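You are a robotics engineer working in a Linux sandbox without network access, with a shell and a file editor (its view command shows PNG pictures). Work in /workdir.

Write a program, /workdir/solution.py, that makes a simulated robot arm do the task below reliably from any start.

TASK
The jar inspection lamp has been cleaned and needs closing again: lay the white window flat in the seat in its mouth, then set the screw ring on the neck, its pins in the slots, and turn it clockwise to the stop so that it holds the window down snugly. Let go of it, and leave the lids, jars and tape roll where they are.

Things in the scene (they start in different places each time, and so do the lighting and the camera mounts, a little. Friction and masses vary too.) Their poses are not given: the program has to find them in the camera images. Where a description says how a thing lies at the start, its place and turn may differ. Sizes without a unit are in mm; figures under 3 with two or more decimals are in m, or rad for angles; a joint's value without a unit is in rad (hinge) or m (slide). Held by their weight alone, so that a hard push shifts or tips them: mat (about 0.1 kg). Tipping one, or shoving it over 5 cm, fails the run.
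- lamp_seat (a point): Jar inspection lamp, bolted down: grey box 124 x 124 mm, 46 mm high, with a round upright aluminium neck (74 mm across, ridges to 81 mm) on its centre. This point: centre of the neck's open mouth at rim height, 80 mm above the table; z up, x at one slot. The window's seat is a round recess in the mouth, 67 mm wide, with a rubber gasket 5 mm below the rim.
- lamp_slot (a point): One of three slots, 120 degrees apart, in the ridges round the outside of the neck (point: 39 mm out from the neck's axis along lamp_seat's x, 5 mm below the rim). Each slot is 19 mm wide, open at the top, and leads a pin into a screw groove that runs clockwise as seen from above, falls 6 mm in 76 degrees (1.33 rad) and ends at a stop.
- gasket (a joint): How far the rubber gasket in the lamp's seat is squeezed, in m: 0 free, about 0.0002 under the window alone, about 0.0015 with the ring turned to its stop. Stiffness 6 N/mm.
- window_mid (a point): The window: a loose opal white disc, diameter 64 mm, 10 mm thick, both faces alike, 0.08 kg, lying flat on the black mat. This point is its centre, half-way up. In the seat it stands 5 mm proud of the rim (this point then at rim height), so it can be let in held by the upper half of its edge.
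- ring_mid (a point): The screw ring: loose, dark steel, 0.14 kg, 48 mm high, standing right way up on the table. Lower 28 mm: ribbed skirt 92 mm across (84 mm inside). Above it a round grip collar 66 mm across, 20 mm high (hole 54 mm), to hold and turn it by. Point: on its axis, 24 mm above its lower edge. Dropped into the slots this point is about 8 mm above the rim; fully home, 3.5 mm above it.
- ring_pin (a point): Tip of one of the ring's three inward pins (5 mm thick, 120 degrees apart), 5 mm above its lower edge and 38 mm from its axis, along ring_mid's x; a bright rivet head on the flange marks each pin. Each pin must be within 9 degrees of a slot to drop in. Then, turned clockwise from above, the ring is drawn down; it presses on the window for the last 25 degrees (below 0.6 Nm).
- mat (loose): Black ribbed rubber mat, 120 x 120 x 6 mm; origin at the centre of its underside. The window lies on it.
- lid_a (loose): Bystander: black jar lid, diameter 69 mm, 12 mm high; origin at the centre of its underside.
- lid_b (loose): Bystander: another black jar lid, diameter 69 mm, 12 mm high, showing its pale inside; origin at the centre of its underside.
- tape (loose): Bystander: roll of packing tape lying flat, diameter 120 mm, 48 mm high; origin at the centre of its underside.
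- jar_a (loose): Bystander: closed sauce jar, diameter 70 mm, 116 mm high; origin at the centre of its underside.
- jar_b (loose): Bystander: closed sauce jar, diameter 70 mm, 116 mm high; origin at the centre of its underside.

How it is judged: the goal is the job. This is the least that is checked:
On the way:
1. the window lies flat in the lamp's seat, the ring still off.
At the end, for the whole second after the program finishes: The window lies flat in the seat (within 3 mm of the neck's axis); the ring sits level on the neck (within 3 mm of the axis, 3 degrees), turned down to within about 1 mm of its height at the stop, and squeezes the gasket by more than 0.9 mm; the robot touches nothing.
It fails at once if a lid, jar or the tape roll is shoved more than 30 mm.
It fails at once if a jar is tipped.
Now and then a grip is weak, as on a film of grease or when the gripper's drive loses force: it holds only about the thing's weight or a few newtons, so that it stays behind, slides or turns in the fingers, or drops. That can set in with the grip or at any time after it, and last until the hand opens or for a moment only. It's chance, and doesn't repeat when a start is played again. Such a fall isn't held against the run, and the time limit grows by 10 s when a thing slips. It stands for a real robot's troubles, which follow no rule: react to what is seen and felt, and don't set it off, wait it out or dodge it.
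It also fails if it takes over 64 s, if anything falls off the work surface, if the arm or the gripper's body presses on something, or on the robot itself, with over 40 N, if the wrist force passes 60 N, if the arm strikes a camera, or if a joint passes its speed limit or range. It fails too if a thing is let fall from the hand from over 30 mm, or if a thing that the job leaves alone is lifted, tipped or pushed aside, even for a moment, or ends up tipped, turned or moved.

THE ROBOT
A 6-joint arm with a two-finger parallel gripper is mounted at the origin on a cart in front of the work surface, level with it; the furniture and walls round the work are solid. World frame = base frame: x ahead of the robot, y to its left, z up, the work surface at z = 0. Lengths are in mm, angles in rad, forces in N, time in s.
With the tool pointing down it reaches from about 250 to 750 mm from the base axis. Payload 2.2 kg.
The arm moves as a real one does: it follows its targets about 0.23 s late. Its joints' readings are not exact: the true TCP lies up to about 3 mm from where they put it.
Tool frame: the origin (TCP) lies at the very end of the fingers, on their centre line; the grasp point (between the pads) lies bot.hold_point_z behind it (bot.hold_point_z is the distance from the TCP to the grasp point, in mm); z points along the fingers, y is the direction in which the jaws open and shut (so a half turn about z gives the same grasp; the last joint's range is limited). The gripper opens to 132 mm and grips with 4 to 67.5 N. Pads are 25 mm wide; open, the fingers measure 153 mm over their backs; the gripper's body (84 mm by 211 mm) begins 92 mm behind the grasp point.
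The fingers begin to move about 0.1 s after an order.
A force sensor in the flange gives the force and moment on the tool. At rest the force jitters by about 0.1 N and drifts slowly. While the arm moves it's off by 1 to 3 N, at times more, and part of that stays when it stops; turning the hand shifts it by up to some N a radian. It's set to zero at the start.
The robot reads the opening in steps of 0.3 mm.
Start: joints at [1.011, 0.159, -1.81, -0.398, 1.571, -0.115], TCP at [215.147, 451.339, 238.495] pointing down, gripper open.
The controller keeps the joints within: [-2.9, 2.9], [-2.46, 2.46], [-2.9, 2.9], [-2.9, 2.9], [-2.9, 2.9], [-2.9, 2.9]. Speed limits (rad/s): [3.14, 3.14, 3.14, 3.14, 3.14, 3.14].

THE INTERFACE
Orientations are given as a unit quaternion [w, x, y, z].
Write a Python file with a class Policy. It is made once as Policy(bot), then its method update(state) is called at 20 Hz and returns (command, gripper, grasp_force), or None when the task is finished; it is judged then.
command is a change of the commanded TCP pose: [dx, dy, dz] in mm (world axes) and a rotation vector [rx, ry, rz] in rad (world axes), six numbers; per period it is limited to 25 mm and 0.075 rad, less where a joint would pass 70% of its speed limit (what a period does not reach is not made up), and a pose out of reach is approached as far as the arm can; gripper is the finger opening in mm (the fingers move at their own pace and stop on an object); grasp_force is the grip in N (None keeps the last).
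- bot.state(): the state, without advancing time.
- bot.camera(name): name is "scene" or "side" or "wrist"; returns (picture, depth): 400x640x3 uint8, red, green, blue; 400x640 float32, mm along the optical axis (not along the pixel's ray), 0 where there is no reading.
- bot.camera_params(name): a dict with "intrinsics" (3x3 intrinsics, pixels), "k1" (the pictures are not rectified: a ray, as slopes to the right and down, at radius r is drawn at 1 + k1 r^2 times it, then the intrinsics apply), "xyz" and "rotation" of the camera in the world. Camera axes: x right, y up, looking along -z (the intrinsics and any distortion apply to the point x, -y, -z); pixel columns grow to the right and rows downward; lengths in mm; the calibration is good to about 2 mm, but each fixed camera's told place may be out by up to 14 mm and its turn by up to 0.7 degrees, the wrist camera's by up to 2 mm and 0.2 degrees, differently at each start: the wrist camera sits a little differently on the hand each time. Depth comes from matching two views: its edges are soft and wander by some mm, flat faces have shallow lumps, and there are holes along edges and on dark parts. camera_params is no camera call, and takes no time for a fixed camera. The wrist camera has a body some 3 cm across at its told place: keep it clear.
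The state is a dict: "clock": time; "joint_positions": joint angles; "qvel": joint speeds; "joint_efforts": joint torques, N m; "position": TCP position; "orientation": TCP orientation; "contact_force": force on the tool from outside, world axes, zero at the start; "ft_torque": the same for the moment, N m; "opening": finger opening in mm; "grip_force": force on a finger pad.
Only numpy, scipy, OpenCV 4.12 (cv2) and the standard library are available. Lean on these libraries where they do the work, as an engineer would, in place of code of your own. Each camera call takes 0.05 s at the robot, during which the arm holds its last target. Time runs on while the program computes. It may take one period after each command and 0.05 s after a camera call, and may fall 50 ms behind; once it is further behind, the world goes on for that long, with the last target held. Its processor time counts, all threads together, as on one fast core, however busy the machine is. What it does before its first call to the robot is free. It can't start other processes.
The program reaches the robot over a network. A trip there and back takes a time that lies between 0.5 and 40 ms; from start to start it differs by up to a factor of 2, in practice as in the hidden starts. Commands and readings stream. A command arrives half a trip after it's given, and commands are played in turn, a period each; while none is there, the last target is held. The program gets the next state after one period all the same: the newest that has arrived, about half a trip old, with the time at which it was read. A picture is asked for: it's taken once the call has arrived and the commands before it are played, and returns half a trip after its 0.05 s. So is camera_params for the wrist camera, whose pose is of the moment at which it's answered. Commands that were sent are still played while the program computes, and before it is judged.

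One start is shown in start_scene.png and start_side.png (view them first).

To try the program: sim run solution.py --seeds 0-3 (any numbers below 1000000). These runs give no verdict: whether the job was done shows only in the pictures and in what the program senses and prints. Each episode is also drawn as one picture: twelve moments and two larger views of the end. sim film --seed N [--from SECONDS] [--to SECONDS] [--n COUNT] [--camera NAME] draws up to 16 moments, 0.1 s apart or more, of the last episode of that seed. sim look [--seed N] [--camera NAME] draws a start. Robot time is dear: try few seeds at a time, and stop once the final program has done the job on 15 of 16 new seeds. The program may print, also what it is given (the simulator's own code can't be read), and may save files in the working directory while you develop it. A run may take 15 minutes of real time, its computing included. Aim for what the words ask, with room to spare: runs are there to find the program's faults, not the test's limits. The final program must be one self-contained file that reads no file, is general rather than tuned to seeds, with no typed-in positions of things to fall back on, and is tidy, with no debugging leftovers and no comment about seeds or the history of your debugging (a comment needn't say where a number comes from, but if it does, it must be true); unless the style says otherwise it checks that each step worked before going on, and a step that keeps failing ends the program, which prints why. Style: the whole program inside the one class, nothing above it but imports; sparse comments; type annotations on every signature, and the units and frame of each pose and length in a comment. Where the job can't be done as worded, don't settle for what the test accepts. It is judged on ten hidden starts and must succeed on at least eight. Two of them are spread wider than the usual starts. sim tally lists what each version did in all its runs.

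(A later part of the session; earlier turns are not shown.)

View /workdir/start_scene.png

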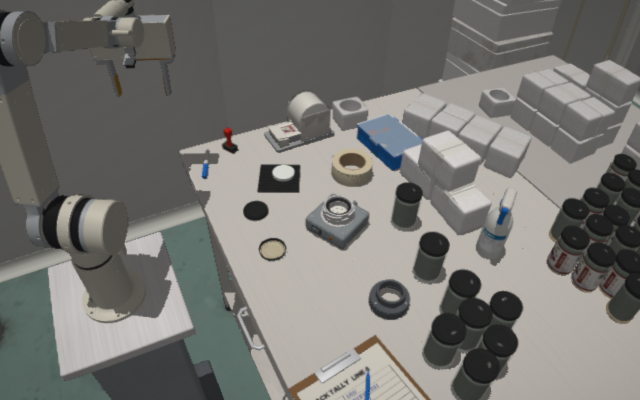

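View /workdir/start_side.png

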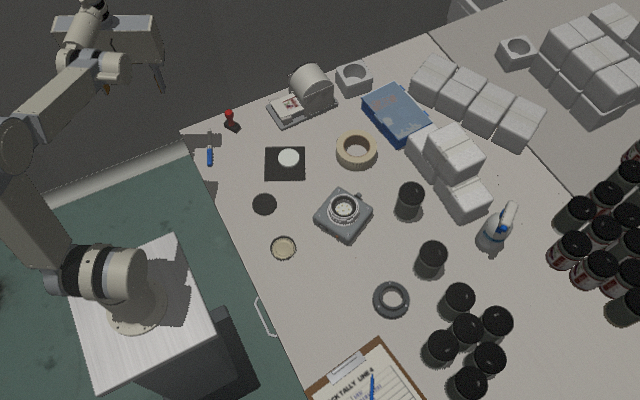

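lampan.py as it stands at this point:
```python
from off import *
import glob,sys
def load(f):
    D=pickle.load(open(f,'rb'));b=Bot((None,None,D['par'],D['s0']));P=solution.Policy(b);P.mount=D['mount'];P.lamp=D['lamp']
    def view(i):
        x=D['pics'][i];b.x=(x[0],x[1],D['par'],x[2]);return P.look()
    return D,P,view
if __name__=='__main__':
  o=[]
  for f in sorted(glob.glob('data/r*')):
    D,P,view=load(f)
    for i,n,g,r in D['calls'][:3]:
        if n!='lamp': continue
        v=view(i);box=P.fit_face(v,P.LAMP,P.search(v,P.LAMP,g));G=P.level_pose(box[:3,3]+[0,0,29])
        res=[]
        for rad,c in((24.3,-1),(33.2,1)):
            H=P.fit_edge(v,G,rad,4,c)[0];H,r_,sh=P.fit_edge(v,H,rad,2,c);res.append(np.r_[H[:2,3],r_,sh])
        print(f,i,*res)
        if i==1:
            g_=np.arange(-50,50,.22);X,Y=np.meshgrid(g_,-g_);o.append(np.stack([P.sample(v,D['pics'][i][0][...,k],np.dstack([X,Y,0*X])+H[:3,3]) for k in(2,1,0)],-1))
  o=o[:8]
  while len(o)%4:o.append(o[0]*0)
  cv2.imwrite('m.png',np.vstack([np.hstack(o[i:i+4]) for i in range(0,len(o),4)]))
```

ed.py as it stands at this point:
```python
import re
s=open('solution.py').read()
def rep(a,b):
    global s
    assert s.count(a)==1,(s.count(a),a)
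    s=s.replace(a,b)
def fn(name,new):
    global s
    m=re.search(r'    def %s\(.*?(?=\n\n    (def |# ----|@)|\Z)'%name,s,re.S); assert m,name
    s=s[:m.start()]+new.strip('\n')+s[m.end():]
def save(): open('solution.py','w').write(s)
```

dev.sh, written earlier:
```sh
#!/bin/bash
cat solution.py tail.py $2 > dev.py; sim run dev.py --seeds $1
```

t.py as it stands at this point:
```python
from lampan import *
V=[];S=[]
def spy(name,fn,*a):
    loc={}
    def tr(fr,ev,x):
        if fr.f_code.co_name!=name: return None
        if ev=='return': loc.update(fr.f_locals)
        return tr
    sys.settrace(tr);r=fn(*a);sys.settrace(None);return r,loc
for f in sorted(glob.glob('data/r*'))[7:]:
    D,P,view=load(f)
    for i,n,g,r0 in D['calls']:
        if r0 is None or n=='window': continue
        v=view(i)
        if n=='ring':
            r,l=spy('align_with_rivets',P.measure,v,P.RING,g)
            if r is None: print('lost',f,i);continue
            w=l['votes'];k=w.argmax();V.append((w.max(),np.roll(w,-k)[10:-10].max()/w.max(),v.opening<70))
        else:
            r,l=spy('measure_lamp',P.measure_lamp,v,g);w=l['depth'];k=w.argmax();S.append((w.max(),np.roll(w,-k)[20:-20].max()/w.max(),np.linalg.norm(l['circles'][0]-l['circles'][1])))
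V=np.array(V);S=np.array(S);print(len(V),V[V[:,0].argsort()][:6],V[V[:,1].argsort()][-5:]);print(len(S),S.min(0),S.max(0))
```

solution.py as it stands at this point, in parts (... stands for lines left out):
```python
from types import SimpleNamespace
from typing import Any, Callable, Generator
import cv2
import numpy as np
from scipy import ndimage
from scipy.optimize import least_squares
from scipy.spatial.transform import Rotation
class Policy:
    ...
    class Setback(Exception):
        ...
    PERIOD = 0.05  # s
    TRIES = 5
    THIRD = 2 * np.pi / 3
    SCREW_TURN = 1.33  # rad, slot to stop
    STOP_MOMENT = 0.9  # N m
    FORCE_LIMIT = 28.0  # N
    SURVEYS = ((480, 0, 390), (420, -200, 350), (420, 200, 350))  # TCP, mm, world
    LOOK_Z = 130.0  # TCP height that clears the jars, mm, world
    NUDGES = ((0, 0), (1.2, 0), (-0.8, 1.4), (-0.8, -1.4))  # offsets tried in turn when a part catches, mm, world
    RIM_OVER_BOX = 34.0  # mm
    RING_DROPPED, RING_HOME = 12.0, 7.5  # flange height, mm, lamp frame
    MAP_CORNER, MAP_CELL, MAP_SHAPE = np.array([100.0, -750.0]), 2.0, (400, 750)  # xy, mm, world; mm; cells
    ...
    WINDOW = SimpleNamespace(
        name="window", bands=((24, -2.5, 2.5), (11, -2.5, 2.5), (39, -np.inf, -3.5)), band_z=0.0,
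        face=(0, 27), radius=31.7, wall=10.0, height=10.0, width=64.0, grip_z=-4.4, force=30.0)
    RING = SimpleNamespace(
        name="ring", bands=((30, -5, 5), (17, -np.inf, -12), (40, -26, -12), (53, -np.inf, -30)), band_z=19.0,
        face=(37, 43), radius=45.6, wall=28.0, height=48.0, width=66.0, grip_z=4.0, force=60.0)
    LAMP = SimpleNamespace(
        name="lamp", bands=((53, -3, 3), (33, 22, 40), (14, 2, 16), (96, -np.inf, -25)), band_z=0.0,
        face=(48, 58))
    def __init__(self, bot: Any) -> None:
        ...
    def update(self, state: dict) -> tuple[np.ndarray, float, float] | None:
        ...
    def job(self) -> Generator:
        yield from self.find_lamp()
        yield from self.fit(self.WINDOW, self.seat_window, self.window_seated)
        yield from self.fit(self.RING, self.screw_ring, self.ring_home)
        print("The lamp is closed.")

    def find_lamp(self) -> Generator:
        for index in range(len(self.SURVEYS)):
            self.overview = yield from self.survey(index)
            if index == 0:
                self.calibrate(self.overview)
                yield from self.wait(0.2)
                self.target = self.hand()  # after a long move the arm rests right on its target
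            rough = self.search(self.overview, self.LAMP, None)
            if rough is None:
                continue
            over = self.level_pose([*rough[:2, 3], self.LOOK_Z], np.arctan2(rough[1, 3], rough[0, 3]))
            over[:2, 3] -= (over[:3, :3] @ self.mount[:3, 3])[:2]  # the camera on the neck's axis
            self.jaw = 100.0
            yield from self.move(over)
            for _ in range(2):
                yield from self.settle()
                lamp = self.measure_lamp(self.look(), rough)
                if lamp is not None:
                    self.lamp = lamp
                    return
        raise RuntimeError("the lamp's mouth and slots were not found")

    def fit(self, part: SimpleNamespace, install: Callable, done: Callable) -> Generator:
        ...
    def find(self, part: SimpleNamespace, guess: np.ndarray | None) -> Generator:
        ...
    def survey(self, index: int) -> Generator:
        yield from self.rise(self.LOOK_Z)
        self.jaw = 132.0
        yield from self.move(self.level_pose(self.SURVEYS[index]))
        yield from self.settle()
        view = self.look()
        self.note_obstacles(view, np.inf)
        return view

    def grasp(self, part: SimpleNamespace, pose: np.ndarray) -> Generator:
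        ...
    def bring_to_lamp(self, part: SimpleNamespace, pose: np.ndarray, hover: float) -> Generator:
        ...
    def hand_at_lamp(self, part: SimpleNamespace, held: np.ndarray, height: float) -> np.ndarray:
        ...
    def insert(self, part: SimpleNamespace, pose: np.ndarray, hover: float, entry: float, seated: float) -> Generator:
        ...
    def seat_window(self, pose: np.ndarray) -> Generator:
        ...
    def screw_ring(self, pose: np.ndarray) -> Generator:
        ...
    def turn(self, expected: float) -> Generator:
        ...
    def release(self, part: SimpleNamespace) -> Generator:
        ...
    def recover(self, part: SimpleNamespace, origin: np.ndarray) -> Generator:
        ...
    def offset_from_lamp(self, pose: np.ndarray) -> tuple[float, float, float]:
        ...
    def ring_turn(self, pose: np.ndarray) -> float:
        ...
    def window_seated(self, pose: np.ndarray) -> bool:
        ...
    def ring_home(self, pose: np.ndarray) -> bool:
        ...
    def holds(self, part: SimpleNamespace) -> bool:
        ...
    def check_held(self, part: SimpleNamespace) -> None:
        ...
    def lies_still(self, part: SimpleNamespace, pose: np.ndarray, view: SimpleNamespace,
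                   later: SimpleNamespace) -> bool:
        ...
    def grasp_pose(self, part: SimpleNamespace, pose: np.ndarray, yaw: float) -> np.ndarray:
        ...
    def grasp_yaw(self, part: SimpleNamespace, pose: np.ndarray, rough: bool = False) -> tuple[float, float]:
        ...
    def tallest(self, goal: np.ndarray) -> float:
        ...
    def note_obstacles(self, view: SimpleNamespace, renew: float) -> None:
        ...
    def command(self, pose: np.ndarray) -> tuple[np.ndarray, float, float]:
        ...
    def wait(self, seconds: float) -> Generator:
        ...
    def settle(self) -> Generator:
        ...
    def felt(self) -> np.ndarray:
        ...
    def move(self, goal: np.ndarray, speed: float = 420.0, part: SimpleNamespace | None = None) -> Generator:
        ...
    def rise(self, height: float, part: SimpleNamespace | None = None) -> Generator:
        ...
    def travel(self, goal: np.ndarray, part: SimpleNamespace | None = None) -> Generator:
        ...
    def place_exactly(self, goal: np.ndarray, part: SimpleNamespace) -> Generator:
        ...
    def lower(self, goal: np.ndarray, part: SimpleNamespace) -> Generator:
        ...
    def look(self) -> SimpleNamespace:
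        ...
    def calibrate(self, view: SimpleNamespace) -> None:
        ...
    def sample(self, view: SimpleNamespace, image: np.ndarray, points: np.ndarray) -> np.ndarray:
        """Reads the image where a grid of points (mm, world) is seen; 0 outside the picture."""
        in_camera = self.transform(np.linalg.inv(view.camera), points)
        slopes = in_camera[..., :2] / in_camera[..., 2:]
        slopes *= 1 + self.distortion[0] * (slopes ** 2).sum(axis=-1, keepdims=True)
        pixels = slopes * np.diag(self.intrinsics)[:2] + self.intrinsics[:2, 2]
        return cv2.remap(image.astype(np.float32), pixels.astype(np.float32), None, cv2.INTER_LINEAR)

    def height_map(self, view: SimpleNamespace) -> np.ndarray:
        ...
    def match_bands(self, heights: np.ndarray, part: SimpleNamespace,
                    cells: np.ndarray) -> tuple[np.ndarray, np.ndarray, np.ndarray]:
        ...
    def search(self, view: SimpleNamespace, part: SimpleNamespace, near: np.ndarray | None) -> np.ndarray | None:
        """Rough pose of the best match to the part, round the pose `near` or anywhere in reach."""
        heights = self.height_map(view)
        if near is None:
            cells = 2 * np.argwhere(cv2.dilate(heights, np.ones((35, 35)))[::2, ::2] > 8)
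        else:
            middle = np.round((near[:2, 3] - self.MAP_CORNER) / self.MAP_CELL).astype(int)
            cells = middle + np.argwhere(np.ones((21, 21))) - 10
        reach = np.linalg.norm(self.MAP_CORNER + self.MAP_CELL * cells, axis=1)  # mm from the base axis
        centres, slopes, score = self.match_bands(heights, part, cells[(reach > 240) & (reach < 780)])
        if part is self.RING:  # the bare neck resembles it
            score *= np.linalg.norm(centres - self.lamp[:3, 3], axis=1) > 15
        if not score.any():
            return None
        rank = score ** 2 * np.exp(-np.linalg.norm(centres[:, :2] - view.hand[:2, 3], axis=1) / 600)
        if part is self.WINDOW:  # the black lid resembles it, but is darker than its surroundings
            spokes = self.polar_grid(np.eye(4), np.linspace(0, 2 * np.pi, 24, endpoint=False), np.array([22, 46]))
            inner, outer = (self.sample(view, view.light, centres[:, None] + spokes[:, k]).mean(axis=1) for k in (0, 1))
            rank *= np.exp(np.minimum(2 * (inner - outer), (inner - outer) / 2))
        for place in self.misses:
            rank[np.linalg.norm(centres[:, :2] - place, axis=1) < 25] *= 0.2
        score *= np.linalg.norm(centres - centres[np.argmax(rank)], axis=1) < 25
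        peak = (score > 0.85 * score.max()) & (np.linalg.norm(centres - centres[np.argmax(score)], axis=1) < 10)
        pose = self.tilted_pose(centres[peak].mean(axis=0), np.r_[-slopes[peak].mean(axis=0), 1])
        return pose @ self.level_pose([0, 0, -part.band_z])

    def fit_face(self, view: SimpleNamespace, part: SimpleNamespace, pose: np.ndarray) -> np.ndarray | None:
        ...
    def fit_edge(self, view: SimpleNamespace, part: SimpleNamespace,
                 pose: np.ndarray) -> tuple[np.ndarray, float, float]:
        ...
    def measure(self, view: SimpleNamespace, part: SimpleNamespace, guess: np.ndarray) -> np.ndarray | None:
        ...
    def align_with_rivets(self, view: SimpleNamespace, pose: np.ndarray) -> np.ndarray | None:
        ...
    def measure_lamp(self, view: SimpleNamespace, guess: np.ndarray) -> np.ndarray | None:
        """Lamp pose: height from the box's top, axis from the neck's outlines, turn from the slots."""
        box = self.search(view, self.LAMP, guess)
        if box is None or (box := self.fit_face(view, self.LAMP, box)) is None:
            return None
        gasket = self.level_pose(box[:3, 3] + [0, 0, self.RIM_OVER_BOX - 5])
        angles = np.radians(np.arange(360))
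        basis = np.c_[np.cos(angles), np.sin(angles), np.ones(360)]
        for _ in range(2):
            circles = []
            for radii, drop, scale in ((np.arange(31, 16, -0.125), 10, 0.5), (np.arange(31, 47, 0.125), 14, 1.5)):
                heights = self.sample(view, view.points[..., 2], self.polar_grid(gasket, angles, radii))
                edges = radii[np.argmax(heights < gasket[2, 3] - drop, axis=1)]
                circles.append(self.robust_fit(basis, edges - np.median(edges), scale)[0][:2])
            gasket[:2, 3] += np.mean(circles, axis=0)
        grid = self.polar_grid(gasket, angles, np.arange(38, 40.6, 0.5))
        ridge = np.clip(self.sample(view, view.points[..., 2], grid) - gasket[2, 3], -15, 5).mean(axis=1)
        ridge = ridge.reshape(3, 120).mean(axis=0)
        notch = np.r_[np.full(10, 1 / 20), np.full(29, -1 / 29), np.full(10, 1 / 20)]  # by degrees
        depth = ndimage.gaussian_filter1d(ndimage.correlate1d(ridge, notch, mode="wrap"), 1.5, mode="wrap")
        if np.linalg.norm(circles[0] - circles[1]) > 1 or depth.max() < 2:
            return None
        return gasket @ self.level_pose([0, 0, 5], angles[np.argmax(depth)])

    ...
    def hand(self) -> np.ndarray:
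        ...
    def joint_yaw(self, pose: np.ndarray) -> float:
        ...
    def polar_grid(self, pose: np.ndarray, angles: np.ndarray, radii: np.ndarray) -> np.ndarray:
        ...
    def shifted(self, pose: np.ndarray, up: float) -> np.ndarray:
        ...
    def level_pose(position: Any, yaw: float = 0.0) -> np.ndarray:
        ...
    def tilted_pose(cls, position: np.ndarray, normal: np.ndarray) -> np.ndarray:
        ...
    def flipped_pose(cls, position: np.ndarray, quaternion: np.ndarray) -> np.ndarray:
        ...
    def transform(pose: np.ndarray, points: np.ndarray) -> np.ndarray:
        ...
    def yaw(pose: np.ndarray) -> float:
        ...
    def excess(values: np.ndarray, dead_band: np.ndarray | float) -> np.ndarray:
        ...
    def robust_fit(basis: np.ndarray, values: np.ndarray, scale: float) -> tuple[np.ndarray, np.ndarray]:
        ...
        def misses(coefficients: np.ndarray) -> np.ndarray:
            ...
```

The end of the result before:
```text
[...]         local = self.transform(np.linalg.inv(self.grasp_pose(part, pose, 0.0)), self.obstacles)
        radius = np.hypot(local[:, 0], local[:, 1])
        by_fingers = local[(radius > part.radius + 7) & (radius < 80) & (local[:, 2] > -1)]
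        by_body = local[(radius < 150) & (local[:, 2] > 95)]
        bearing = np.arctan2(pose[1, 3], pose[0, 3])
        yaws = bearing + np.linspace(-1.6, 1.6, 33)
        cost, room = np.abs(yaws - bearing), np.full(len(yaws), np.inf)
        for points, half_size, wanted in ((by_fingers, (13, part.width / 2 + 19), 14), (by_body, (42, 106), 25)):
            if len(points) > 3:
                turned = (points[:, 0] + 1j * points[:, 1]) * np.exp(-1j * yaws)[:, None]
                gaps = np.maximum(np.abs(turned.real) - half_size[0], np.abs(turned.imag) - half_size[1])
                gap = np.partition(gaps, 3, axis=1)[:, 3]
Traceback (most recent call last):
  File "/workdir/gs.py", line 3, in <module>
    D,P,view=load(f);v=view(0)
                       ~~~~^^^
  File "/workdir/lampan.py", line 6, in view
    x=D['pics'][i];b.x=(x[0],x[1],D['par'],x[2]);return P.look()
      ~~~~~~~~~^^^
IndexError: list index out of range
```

```bash
cd /workdir; cat > t2.py <<'E'
from lampan import *
exec(open('t.py').read().split("for f in")[0])
img=np.full((500,1200,3),255,'u1');seen=set()
for f in sorted(glob.glob('data/r*')):
    D,P,view=load(f)
    for i,n,g,r0 in D['calls'][:1]:
        r,l=spy('measure_lamp',P.measure_lamp,view(i),g);w=l['depth'];k=w.argmax();q=np.roll(l['ridge'],60-k);w=np.roll(w,60-k)
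        cv2.polylines(img,[np.c_[np.arange(120)*5,100-q*22].astype('i4')],0,(200,0,0));cv2.polylines(img,[np.c_[600+np.arange(120)*5,280-w*25].astype('i4')],0,(0,0,200))
cv2.imwrite('m.png',img)
E
python3 t2.py
```

View /workdir/m.png

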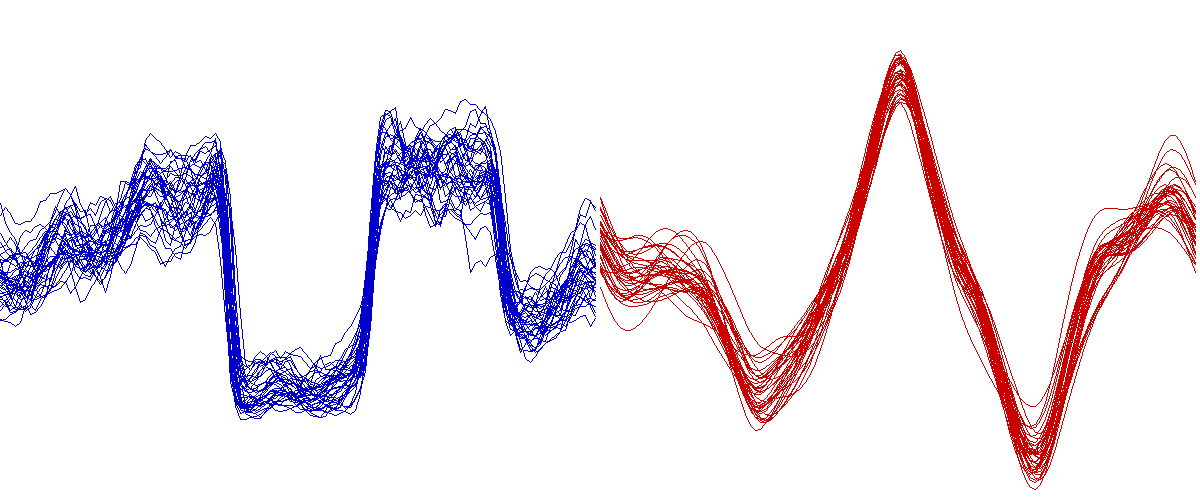

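```bash
cd /workdir; cat > e10.py <<'E'
from ed import *
rep("""        notch = np.r_[np.full(10, 1 / 20), np.full(29, -1 / 29), np.full(10, 1 / 20)]  # by degrees
        depth = ndimage.gaussian_filter1d(ndimage.correlate1d(ridge, notch, mode="wrap"), 1.5, mode="wrap")
""","""        floor, flank = (ndimage.uniform_filter1d(ridge, degrees, mode="wrap") for degrees in (29, 9))
        walls = np.array([np.roll(flank, 19), np.roll(flank, -19)]) - floor
        depth = ndimage.gaussian_filter1d(walls.mean(axis=0), 1.5, mode="wrap") * (walls.min(axis=0) > 3)
""")
save()
E
python3 e10.py; cat > t2.py <<'E'
from lampan import *
exec(open('t.py').read().split("for f in")[0])
o=[]
for f in sorted(glob.glob('data/r*')):
    D,P,view=load(f)
    for i,n,g,r0 in D['calls'][:1]:
        r,l=spy('measure_lamp',P.measure_lamp,view(i),g);w=l['depth'];k=w.argmax();m=l['walls'].min(0)
        o.append((w.max(),np.roll(w,-k)[20:-20].max(),m[k],0 if r0 is None else (np.degrees(P.yaw(r)-P.yaw(r0))+60)%120-60))
print(np.min(o,0),np.max(o,0))
E
python3 t2.py; sim run solution.py --seeds 1000-1007
```

```text
[ 6.99 -0.    6.51 -1.  ] [9.18 5.76 9.3  0.  ]
seed 1000: ran (33.1 s, 0.68 s of it while the program computed)
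  peaks (forces smoothed over 0.04 s; joint_speed as a share of its limit): {'wrist_N': 18.87, 'joint_speed': 0.54}
  printed:
    The lamp is closed.
seed 1001: ran (33.51 s, 0.68 s of it while the program computed)
  peaks (forces smoothed over 0.04 s; joint_speed as a share of its limit): {'wrist_N': 17.81, 'joint_speed': 0.41}
  printed:
    The lamp is closed.
seed 1002: ran (32.92 s, 0.73 s of it while the program computed)
  peaks (forces smoothed over 0.04 s; joint_speed as a share of its limit): {'wrist_N': 14.8, 'joint_speed': 0.42}
  printed:
    The lamp is closed.
seed 1003: ran (32.39 s, 0.7 s of it while the program computed)
  peaks (forces smoothed over 0.04 s; joint_speed as a share of its limit): {'wrist_N': 16.77, 'joint_speed': 0.42}
  printed:
    The lamp is closed.
seed 1004: ran (32.17 s, 0.65 s of it while the program computed)
  peaks (forces smoothed over 0.04 s; joint_speed as a share of its limit): {'wrist_N': 6.17, 'joint_speed': 0.43}
  printed:
    The lamp is closed.
seed 1005: ran (34.36 s, 0.67 s of it while the program computed)
  peaks (forces smoothed over 0.04 s; joint_speed as a share of its limit): {'wrist_N': 13.17, 'joint_speed': 0.41}
  printed:
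    The lamp is closed.
seed 1006: ran (37.94 s, 0.72 s of it while the program computed)
  peaks (forces smoothed over 0.04 s; joint_speed as a share of its limit): {'wrist_N': 6.29, 'joint_speed': 0.42}
  printed:
    window: slipped out of the hand
    window: not in place yet
    The lamp is closed.
seed 1007: ran (32.7 s, 0.73 s of it while the program computed)
  peaks (forces smoothed over 0.04 s; joint_speed as a share of its limit): {'wrist_N': 16.93, 'joint_speed': 0.43}
  printed:
    The lamp is closed.
seed 1000 drawn, picture: /workdir/pics/film_70_1000.png
seed 1001 drawn, picture: /workdir/pics/film_70_1001.png
seed 1002 drawn, picture: /workdir/pics/film_70_1002.png
seed 1003 drawn, picture: /workdir/pics/film_70_1003.png
seed 1004 drawn, picture: /workdir/pics/film_70_1004.png
seed 1005 drawn, picture: /workdir/pics/film_70_1005.png
seed 1006 drawn, picture: /workdir/pics/film_70_1006.png
seed 1007 drawn, picture: /workdir/pics/film_70_1007.png
8 run
```

```bash
cd /workdir; sim run solution.py --seeds 1008-1015 | grep -v drawn; python3 - <<'E'
import cv2,glob,numpy as np
I=[]
for s in range(1000,1016):
    im=cv2.imread(sorted(glob.glob(f'pics/film_*_{s}.png'))[-1]);c=cv2.resize(im[780:1000,150:420],None,fx=1.6,fy=1.6,interpolation=2)
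    I.append(cv2.putText(c,str(s),(5,22),0,.7,(0,255,255),2))
cv2.imwrite('m.png',np.vstack([np.hstack(I[i:i+4]) for i in range(0,16,4)]))
E
```

View /workdir/m.png

```text
seed 1008: ran (32.53 s, 0.86 s of it while the program computed)
  peaks (forces smoothed over 0.04 s; joint_speed as a share of its limit): {'wrist_N': 7.71, 'joint_speed': 0.42}
  printed:
    The lamp is closed.
seed 1009: ran (32.97 s, 0.58 s of it while the program computed)
  peaks (forces smoothed over 0.04 s; joint_speed as a share of its limit): {'wrist_N': 13.57, 'joint_speed': 0.43}
  printed:
    The lamp is closed.
seed 1010: ran (33.26 s, 0.68 s of it while the program computed)
  peaks (forces smoothed over 0.04 s; joint_speed as a share of its limit): {'wrist_N': 6.89, 'joint_speed': 0.43}
  printed:
    The lamp is closed.
seed 1011: ran (39.31 s, 0.45 s of it while the program computed)
  peaks (forces smoothed over 0.04 s; joint_speed as a share of its limit): {'wrist_N': 15.68, 'joint_speed': 0.42}
  printed:
    ring: not in place yet
    The lamp is closed.
seed 1012: ran (32.15 s, 0.57 s of it while the program computed)
  peaks (forces smoothed over 0.04 s; joint_speed as a share of its limit): {'wrist_N': 9.12, 'joint_speed': 0.42}
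  printed:
    The lamp is closed.
seed 1013: ran (31.76 s, 0.74 s of it while the program computed)
  peaks (forces smoothed over 0.04 s; joint_speed as a share of its limit): {'wrist_N': 5.51, 'joint_speed': 0.39}
  printed:
    The lamp is closed.
seed 1014: ran (48.73 s, 0.97 s of it while the program computed)
  peaks (forces smoothed over 0.04 s; joint_speed as a share of its limit): {'wrist_N': 15.27, 'joint_speed': 0.41}
  printed:
    ring: slipped out of the hand
    ring: not in place yet
    ring: not in place yet
    The lamp is closed.
seed 1015: ran (42.33 s, 1.32 s of it while the program computed)
  peaks (forces smoothed over 0.04 s; joint_speed as a share of its limit): {'wrist_N': 13.07, 'joint_speed': 0.46}
  printed:
    The lamp is closed.
8 run
```

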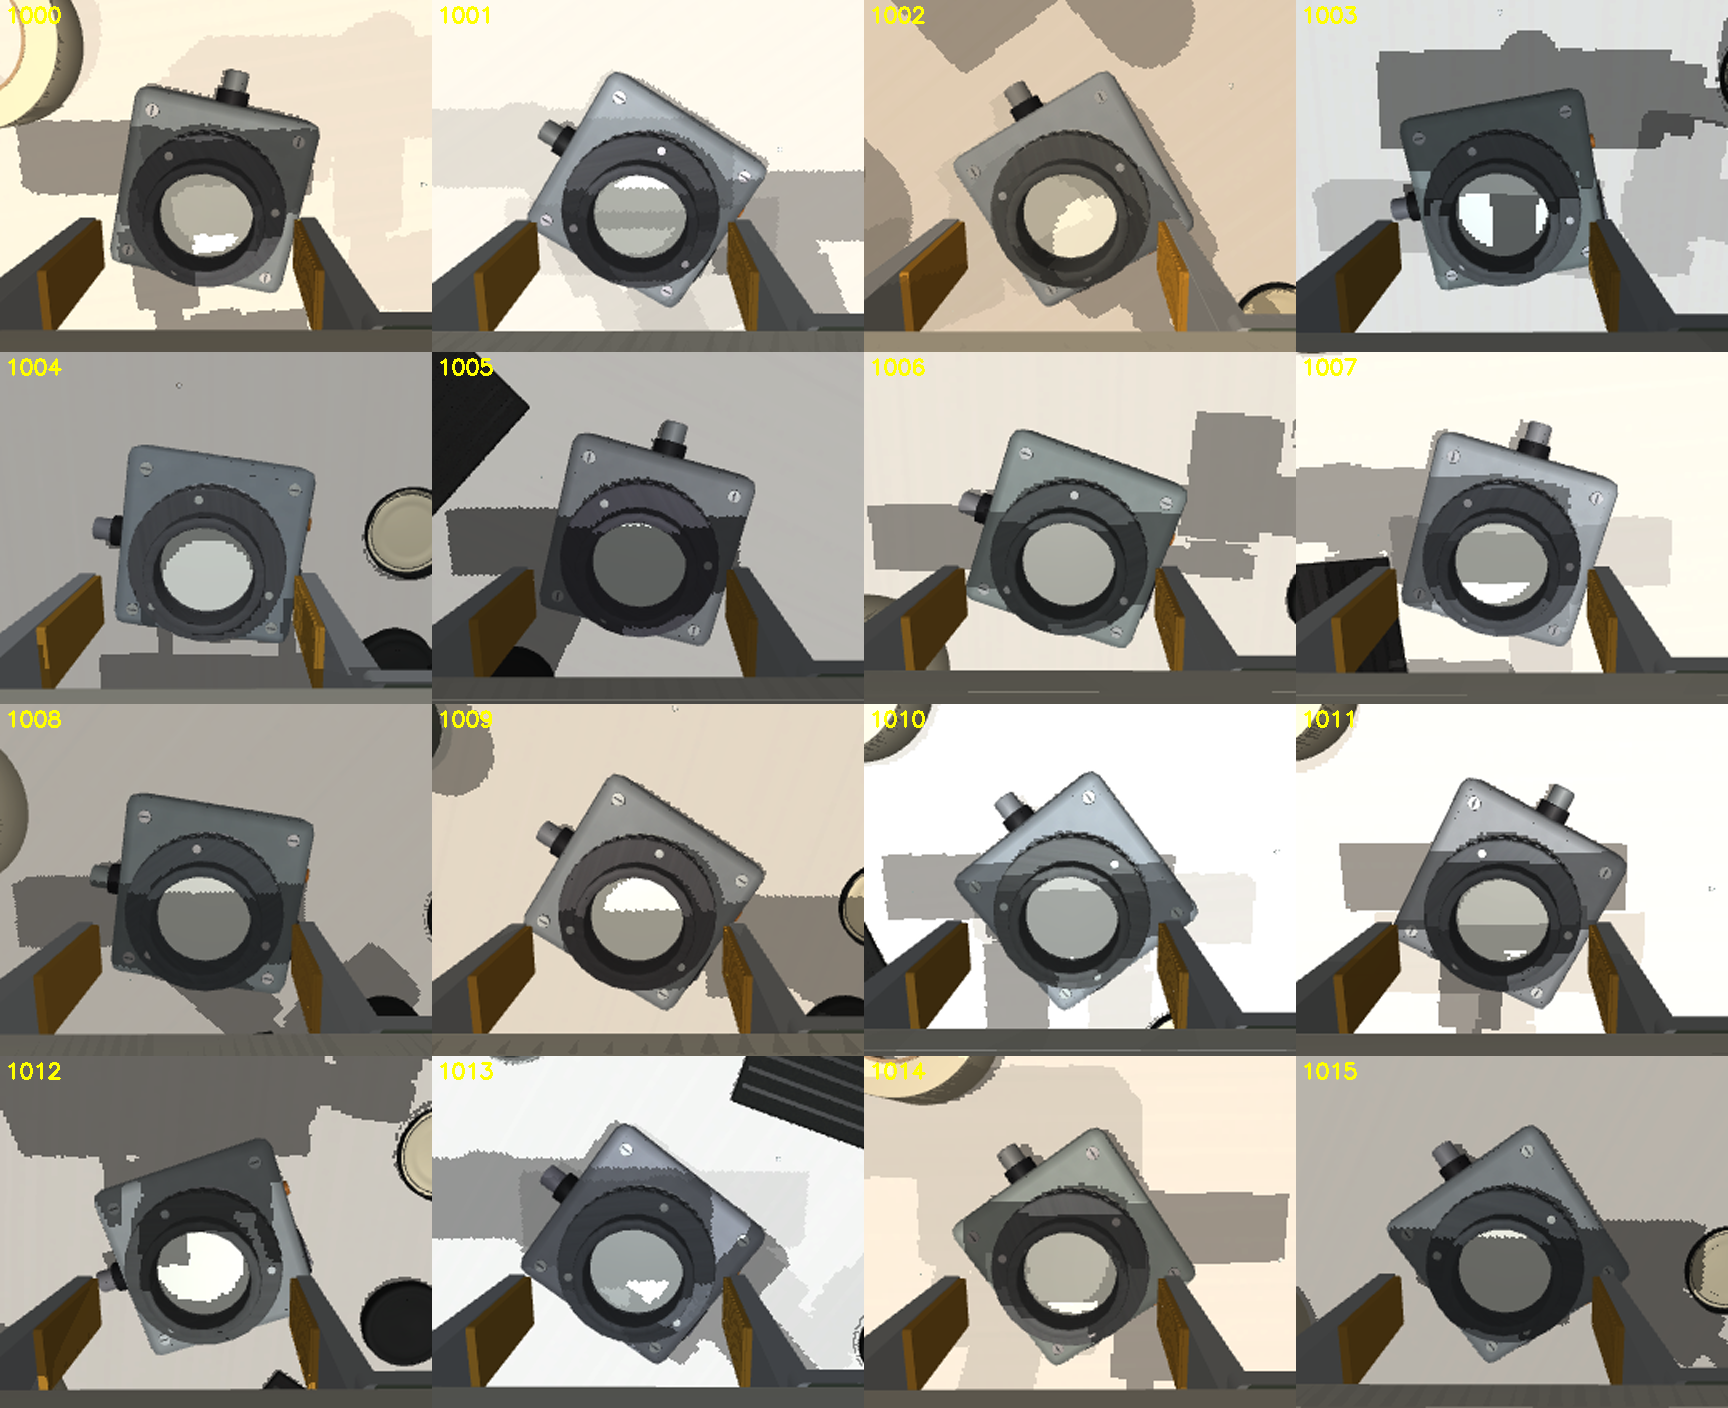

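```bash
cd /workdir; sim film --seed 1015 --from 2 --to 32 --n 16 --camera side; sim film --seed 1014 --from 19 --to 46 --n 16 --camera side; sim tally | tail -8
```

```text
picture: /workdir/pics/part_1_1015.png
picture: /workdir/pics/part_2_1014.png
version 12, dev.py: 1 runs, on seeds 13; peak wrist force 7 N, highest fall 35 mm, largest shift of a thing to be left alone 0 mm
version 13, dev.py: 2 runs, on seeds 14-15; peak wrist force 14 N, highest fall 53 mm, largest shift of a thing to be left alone 0 mm
version 14, dev.py: 2 runs, on seeds 11-12; peak wrist force 19 N, highest fall 19 mm, largest shift of a thing to be left alone 0 mm
version 15, dev.py: 1 runs, on seeds 14; peak wrist force 1 N, highest fall 0 mm, largest shift of a thing to be left alone 0 mm
version 16, dev.py: 2 runs, on seeds 14-15; peak wrist force 17 N, highest fall 24 mm, largest shift of a thing to be left alone 0 mm
version 17, dev.py: 8 runs, on seeds 16-23; peak wrist force 18 N, highest fall 0 mm, largest shift of a thing to be left alone 0 mm
version 18, dev.py: 3 runs, on seeds 17,20-21; peak wrist force 15 N, highest fall 69 mm, largest shift of a thing to be left alone 1 mm
version 19, solution.py as it stands: 16 runs, on seeds 1000-1015; peak wrist force 19 N, highest fall 51 mm, largest shift of a thing to be left alone 0 mm
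```

View /workdir/pics/part_1_1015.png

View /workdir/pics/part_2_1014.png

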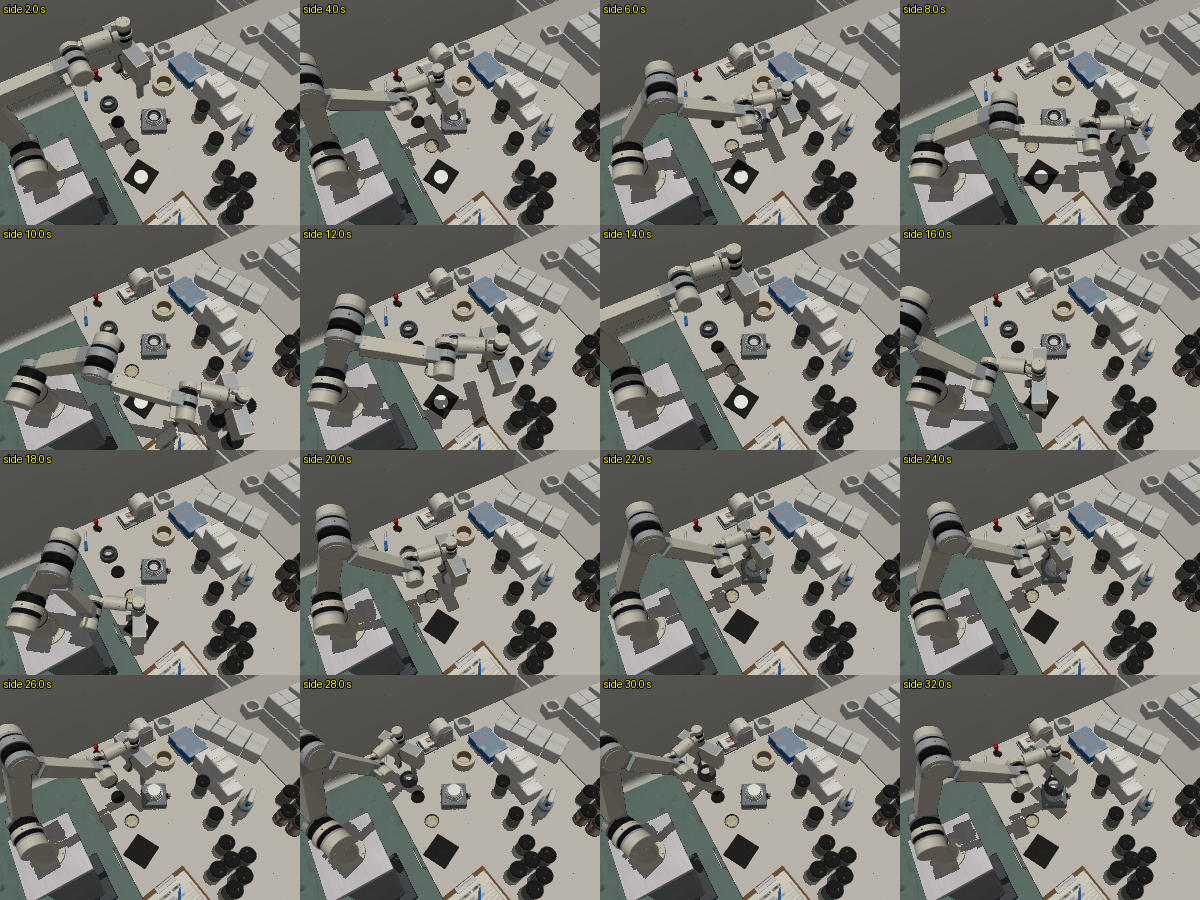

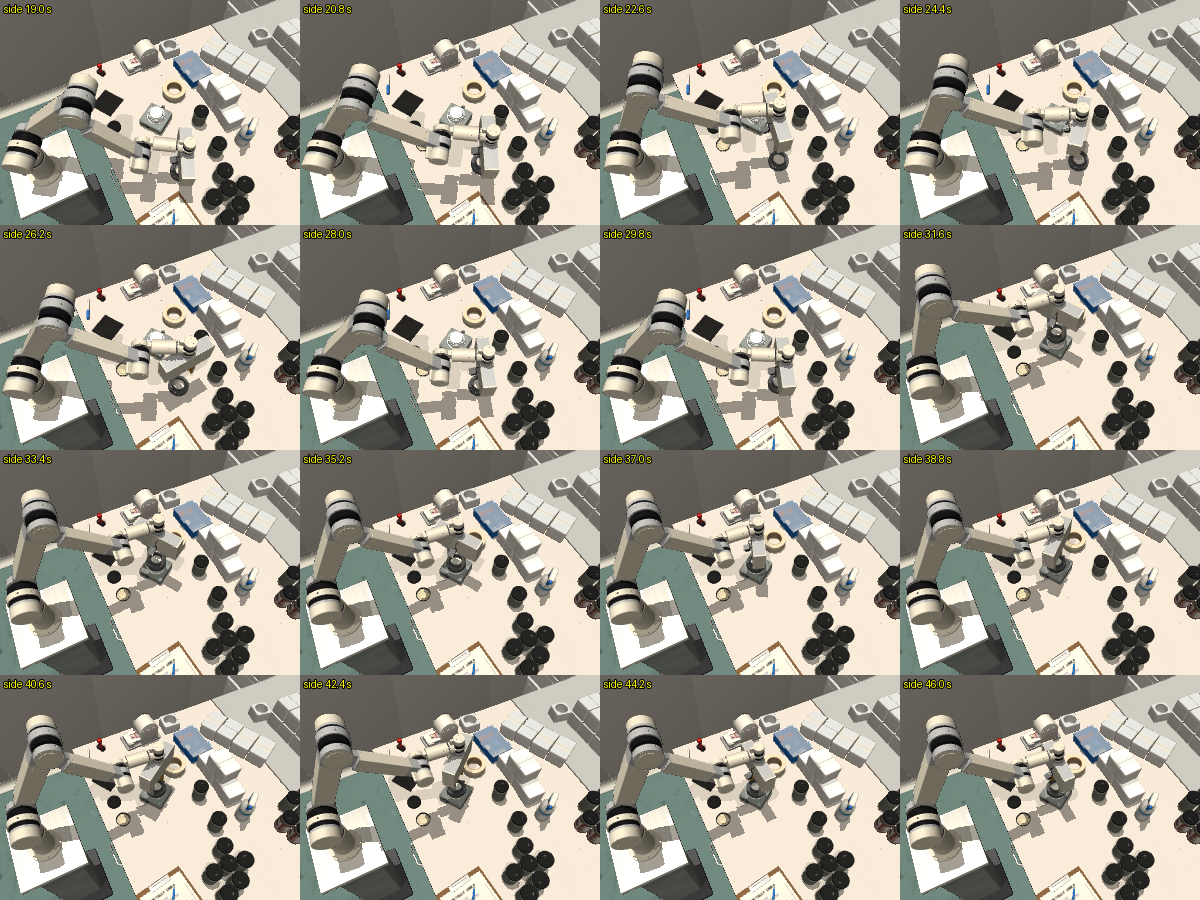

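```bash
cd /workdir; echo "TMAX=5.2" > f_cut.py; ./dev.sh 1015 f_cut.py | tee o.txt; f=$(grep -o 'data/r.*pkl' o.txt); cat > t2.py <<E
from lampan import *
exec(open('t.py').read().split("for f in")[0])
D,P,view=load('$f');v=view(0);r,l=spy('search',P.search,v,P.WINDOW,None)
c,sl,sc=P.match_bands(l['heights'],P.WINDOW,l['cells'][(l['reach']>240)&(l['reach']<780)]);rk=l['rank'].copy()
for _ in range(7):
    k=rk.argmax();print(c[k],sc[k].round(2),rk[k].round(3),(l['inner']-l['outer'])[k].round(2));rk[np.linalg.norm(c-c[k],axis=1)<40]=0
h=hcol(v.points[...,2],-5,60);h[~v.solid]=0
cv2.imwrite('m.png',np.hstack([D['pics'][0][0][:300,:,::-1],h]))
E
python3 t2.py
```

View /workdir/m.png

```text
seed 1015: ran (6.53 s, 0.09 s of it while the program computed)
  peaks (forces smoothed over 0.04 s; joint_speed as a share of its limit): {'wrist_N': 1.55, 'joint_speed': 0.42}
  printed:
    4.9 lamp [560.48  11.52  80.99] yaw 91.0 tilt 0.0
    data/r19815127_b68b.pkl
seed 1015 drawn, picture: /workdir/pics/film_79_1015.png
1 run
[ 732.   -242.    116.36] 0.94 0.637 0.5
[ 372.   -206.     17.42] 0.56 0.299 0.71
[592.   370.    38.99] 0.54 0.179 0.29
[396.   -34.     5.21] 0.54 0.174 -0.18
[ 588.   -454.    116.28] 0.92 0.156 -0.46
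[408.  110.   12.2] 1.0 0.156 -0.82
[592.   418.    37.74] 0.51 0.154 0.44
```

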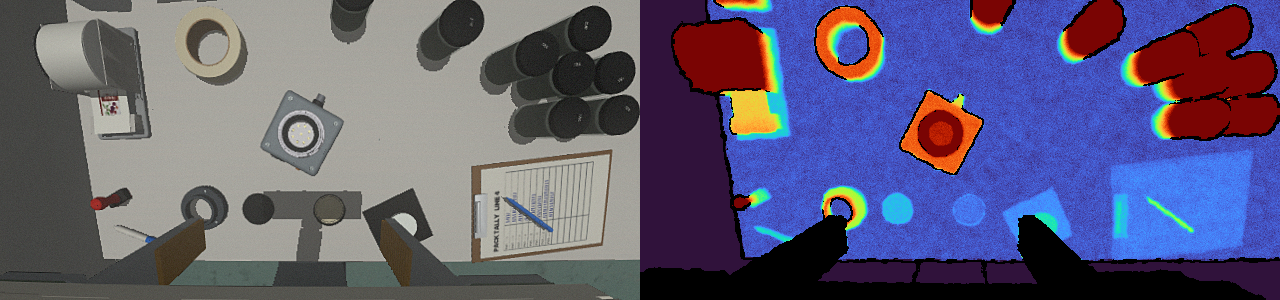

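```bash
cd /workdir; cat > e11.py <<'E'
from ed import *
rep("""            if index == 0:
                self.calibrate(self.overview)
""","""            if index == 0:
""")
rep("""        yield from self.find_lamp()
""","""        self.calibrate(self.look())
        yield from self.find_lamp()
""")
rep("""        self.jaw = 132.0
        yield from self.move(self.level_pose(self.SURVEYS""","""        self.jaw = 6.0  # shut fingers hide less of the table
        yield from self.move(self.level_pose(self.SURVEYS""")
rep("""        self.note_obstacles(view, np.inf)
""","""        self.note_obstacles(view, np.inf)
        self.jaw = 90.0
""")
rep("""            self.jaw = 100.0
""","")
rep("""        if not score.any():
""","""        if part is self.WINDOW:  # as the jars' tops do the window
            score *= centres[:, 2] < self.lamp[2, 3] + 22
        if not score.any():
""")
rep("# as the jars' tops do the window","# the jars' tops resemble it")
rep("""is seen; 0 outside the picture.\"\"\"""","""is seen.\"\"\"""")
rep("""        return cv2.remap(image.astype(np.float32), pixels.astype(np.float32), None, cv2.INTER_LINEAR)""",
"""        return cv2.remap(image.astype(np.float32), pixels.astype(np.float32), None, cv2.INTER_LINEAR,
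                         borderMode=cv2.BORDER_REPLICATE)""")
save()
E
python3 e11.py; ./dev.sh 1015 | tee o.txt;  python3 - <<'E'
import re,pickle,cv2,numpy as np
a=pickle.load(open(re.search(r'data/r\S+',open('o.txt').read())[0],'rb'));b=pickle.load(open('data/r19815127_b68b.pkl','rb'))
print(a['mount'][:3,3],b['mount'][:3,3]);cv2.imwrite('m.png',a['pics'][1][0][...,::-1])
E
```

View /workdir/m.png

```text
seed 1015: ran (33.87 s, 0.93 s of it while the program computed)
  peaks (forces smoothed over 0.04 s; joint_speed as a share of its limit): {'wrist_N': 15.05, 'joint_speed': 0.42}
  printed:
    5.1 lamp [560.44  11.69  80.85] yaw 92.0 tilt 0.0
    7.2 window [ 367.74 -203.19   16.77] yaw 0.0 tilt 0.0 [31.69  1.   31.75  1.   31.76  1.  ]
    12.0 window None []
    12.4 window hand [0.08 0.11 4.81] yaw -1.2 tilt 0.0 [28.16  0.97 31.52  1.   31.56  1.  ]
    14.8 lower xy0 [0.15 0.07] z-goal 0.92 Fmax [ 9.37  1.08 12.89]
    16.6 window lamp [-0.01  0.64  5.25] tilt 0.0 turn 92.0 [31.86  0.92 31.89  0.91 31.9   0.91]
    18.8 ring [408.81 221.33  29.08] yaw 105.0 tilt 0.0 [45.5   0.99 45.48  0.99 45.49  0.99]
    23.4 ring hand [-0.24  0.14 -3.78] yaw 76.6 tilt 0.0 [45.61  1.   45.63  1.   45.68  1.  ]
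    27.1 lower xy0 [ 0.13 -0.09] z-goal 0.86 Fmax [1.07 0.79 7.02]
    30.6 turn exp 76.2 did 77.8 Fmax [6.43 2.36 7.9 ] M 2.14 True
    32.4 ring lamp [ 1.25 -0.44  7.94] tilt 0.0 turn 77.0 [45.51  1.   45.57  0.99 45.56  1.  ]
    The lamp is closed.
    data/r19854283_81d7.pkl
seed 1015 drawn, picture: /workdir/pics/film_80_1015.png
1 run
[ 68.75435429 -17.91182589 198.48848153] [ 68.67807561 -17.95640062 198.61808968]
```

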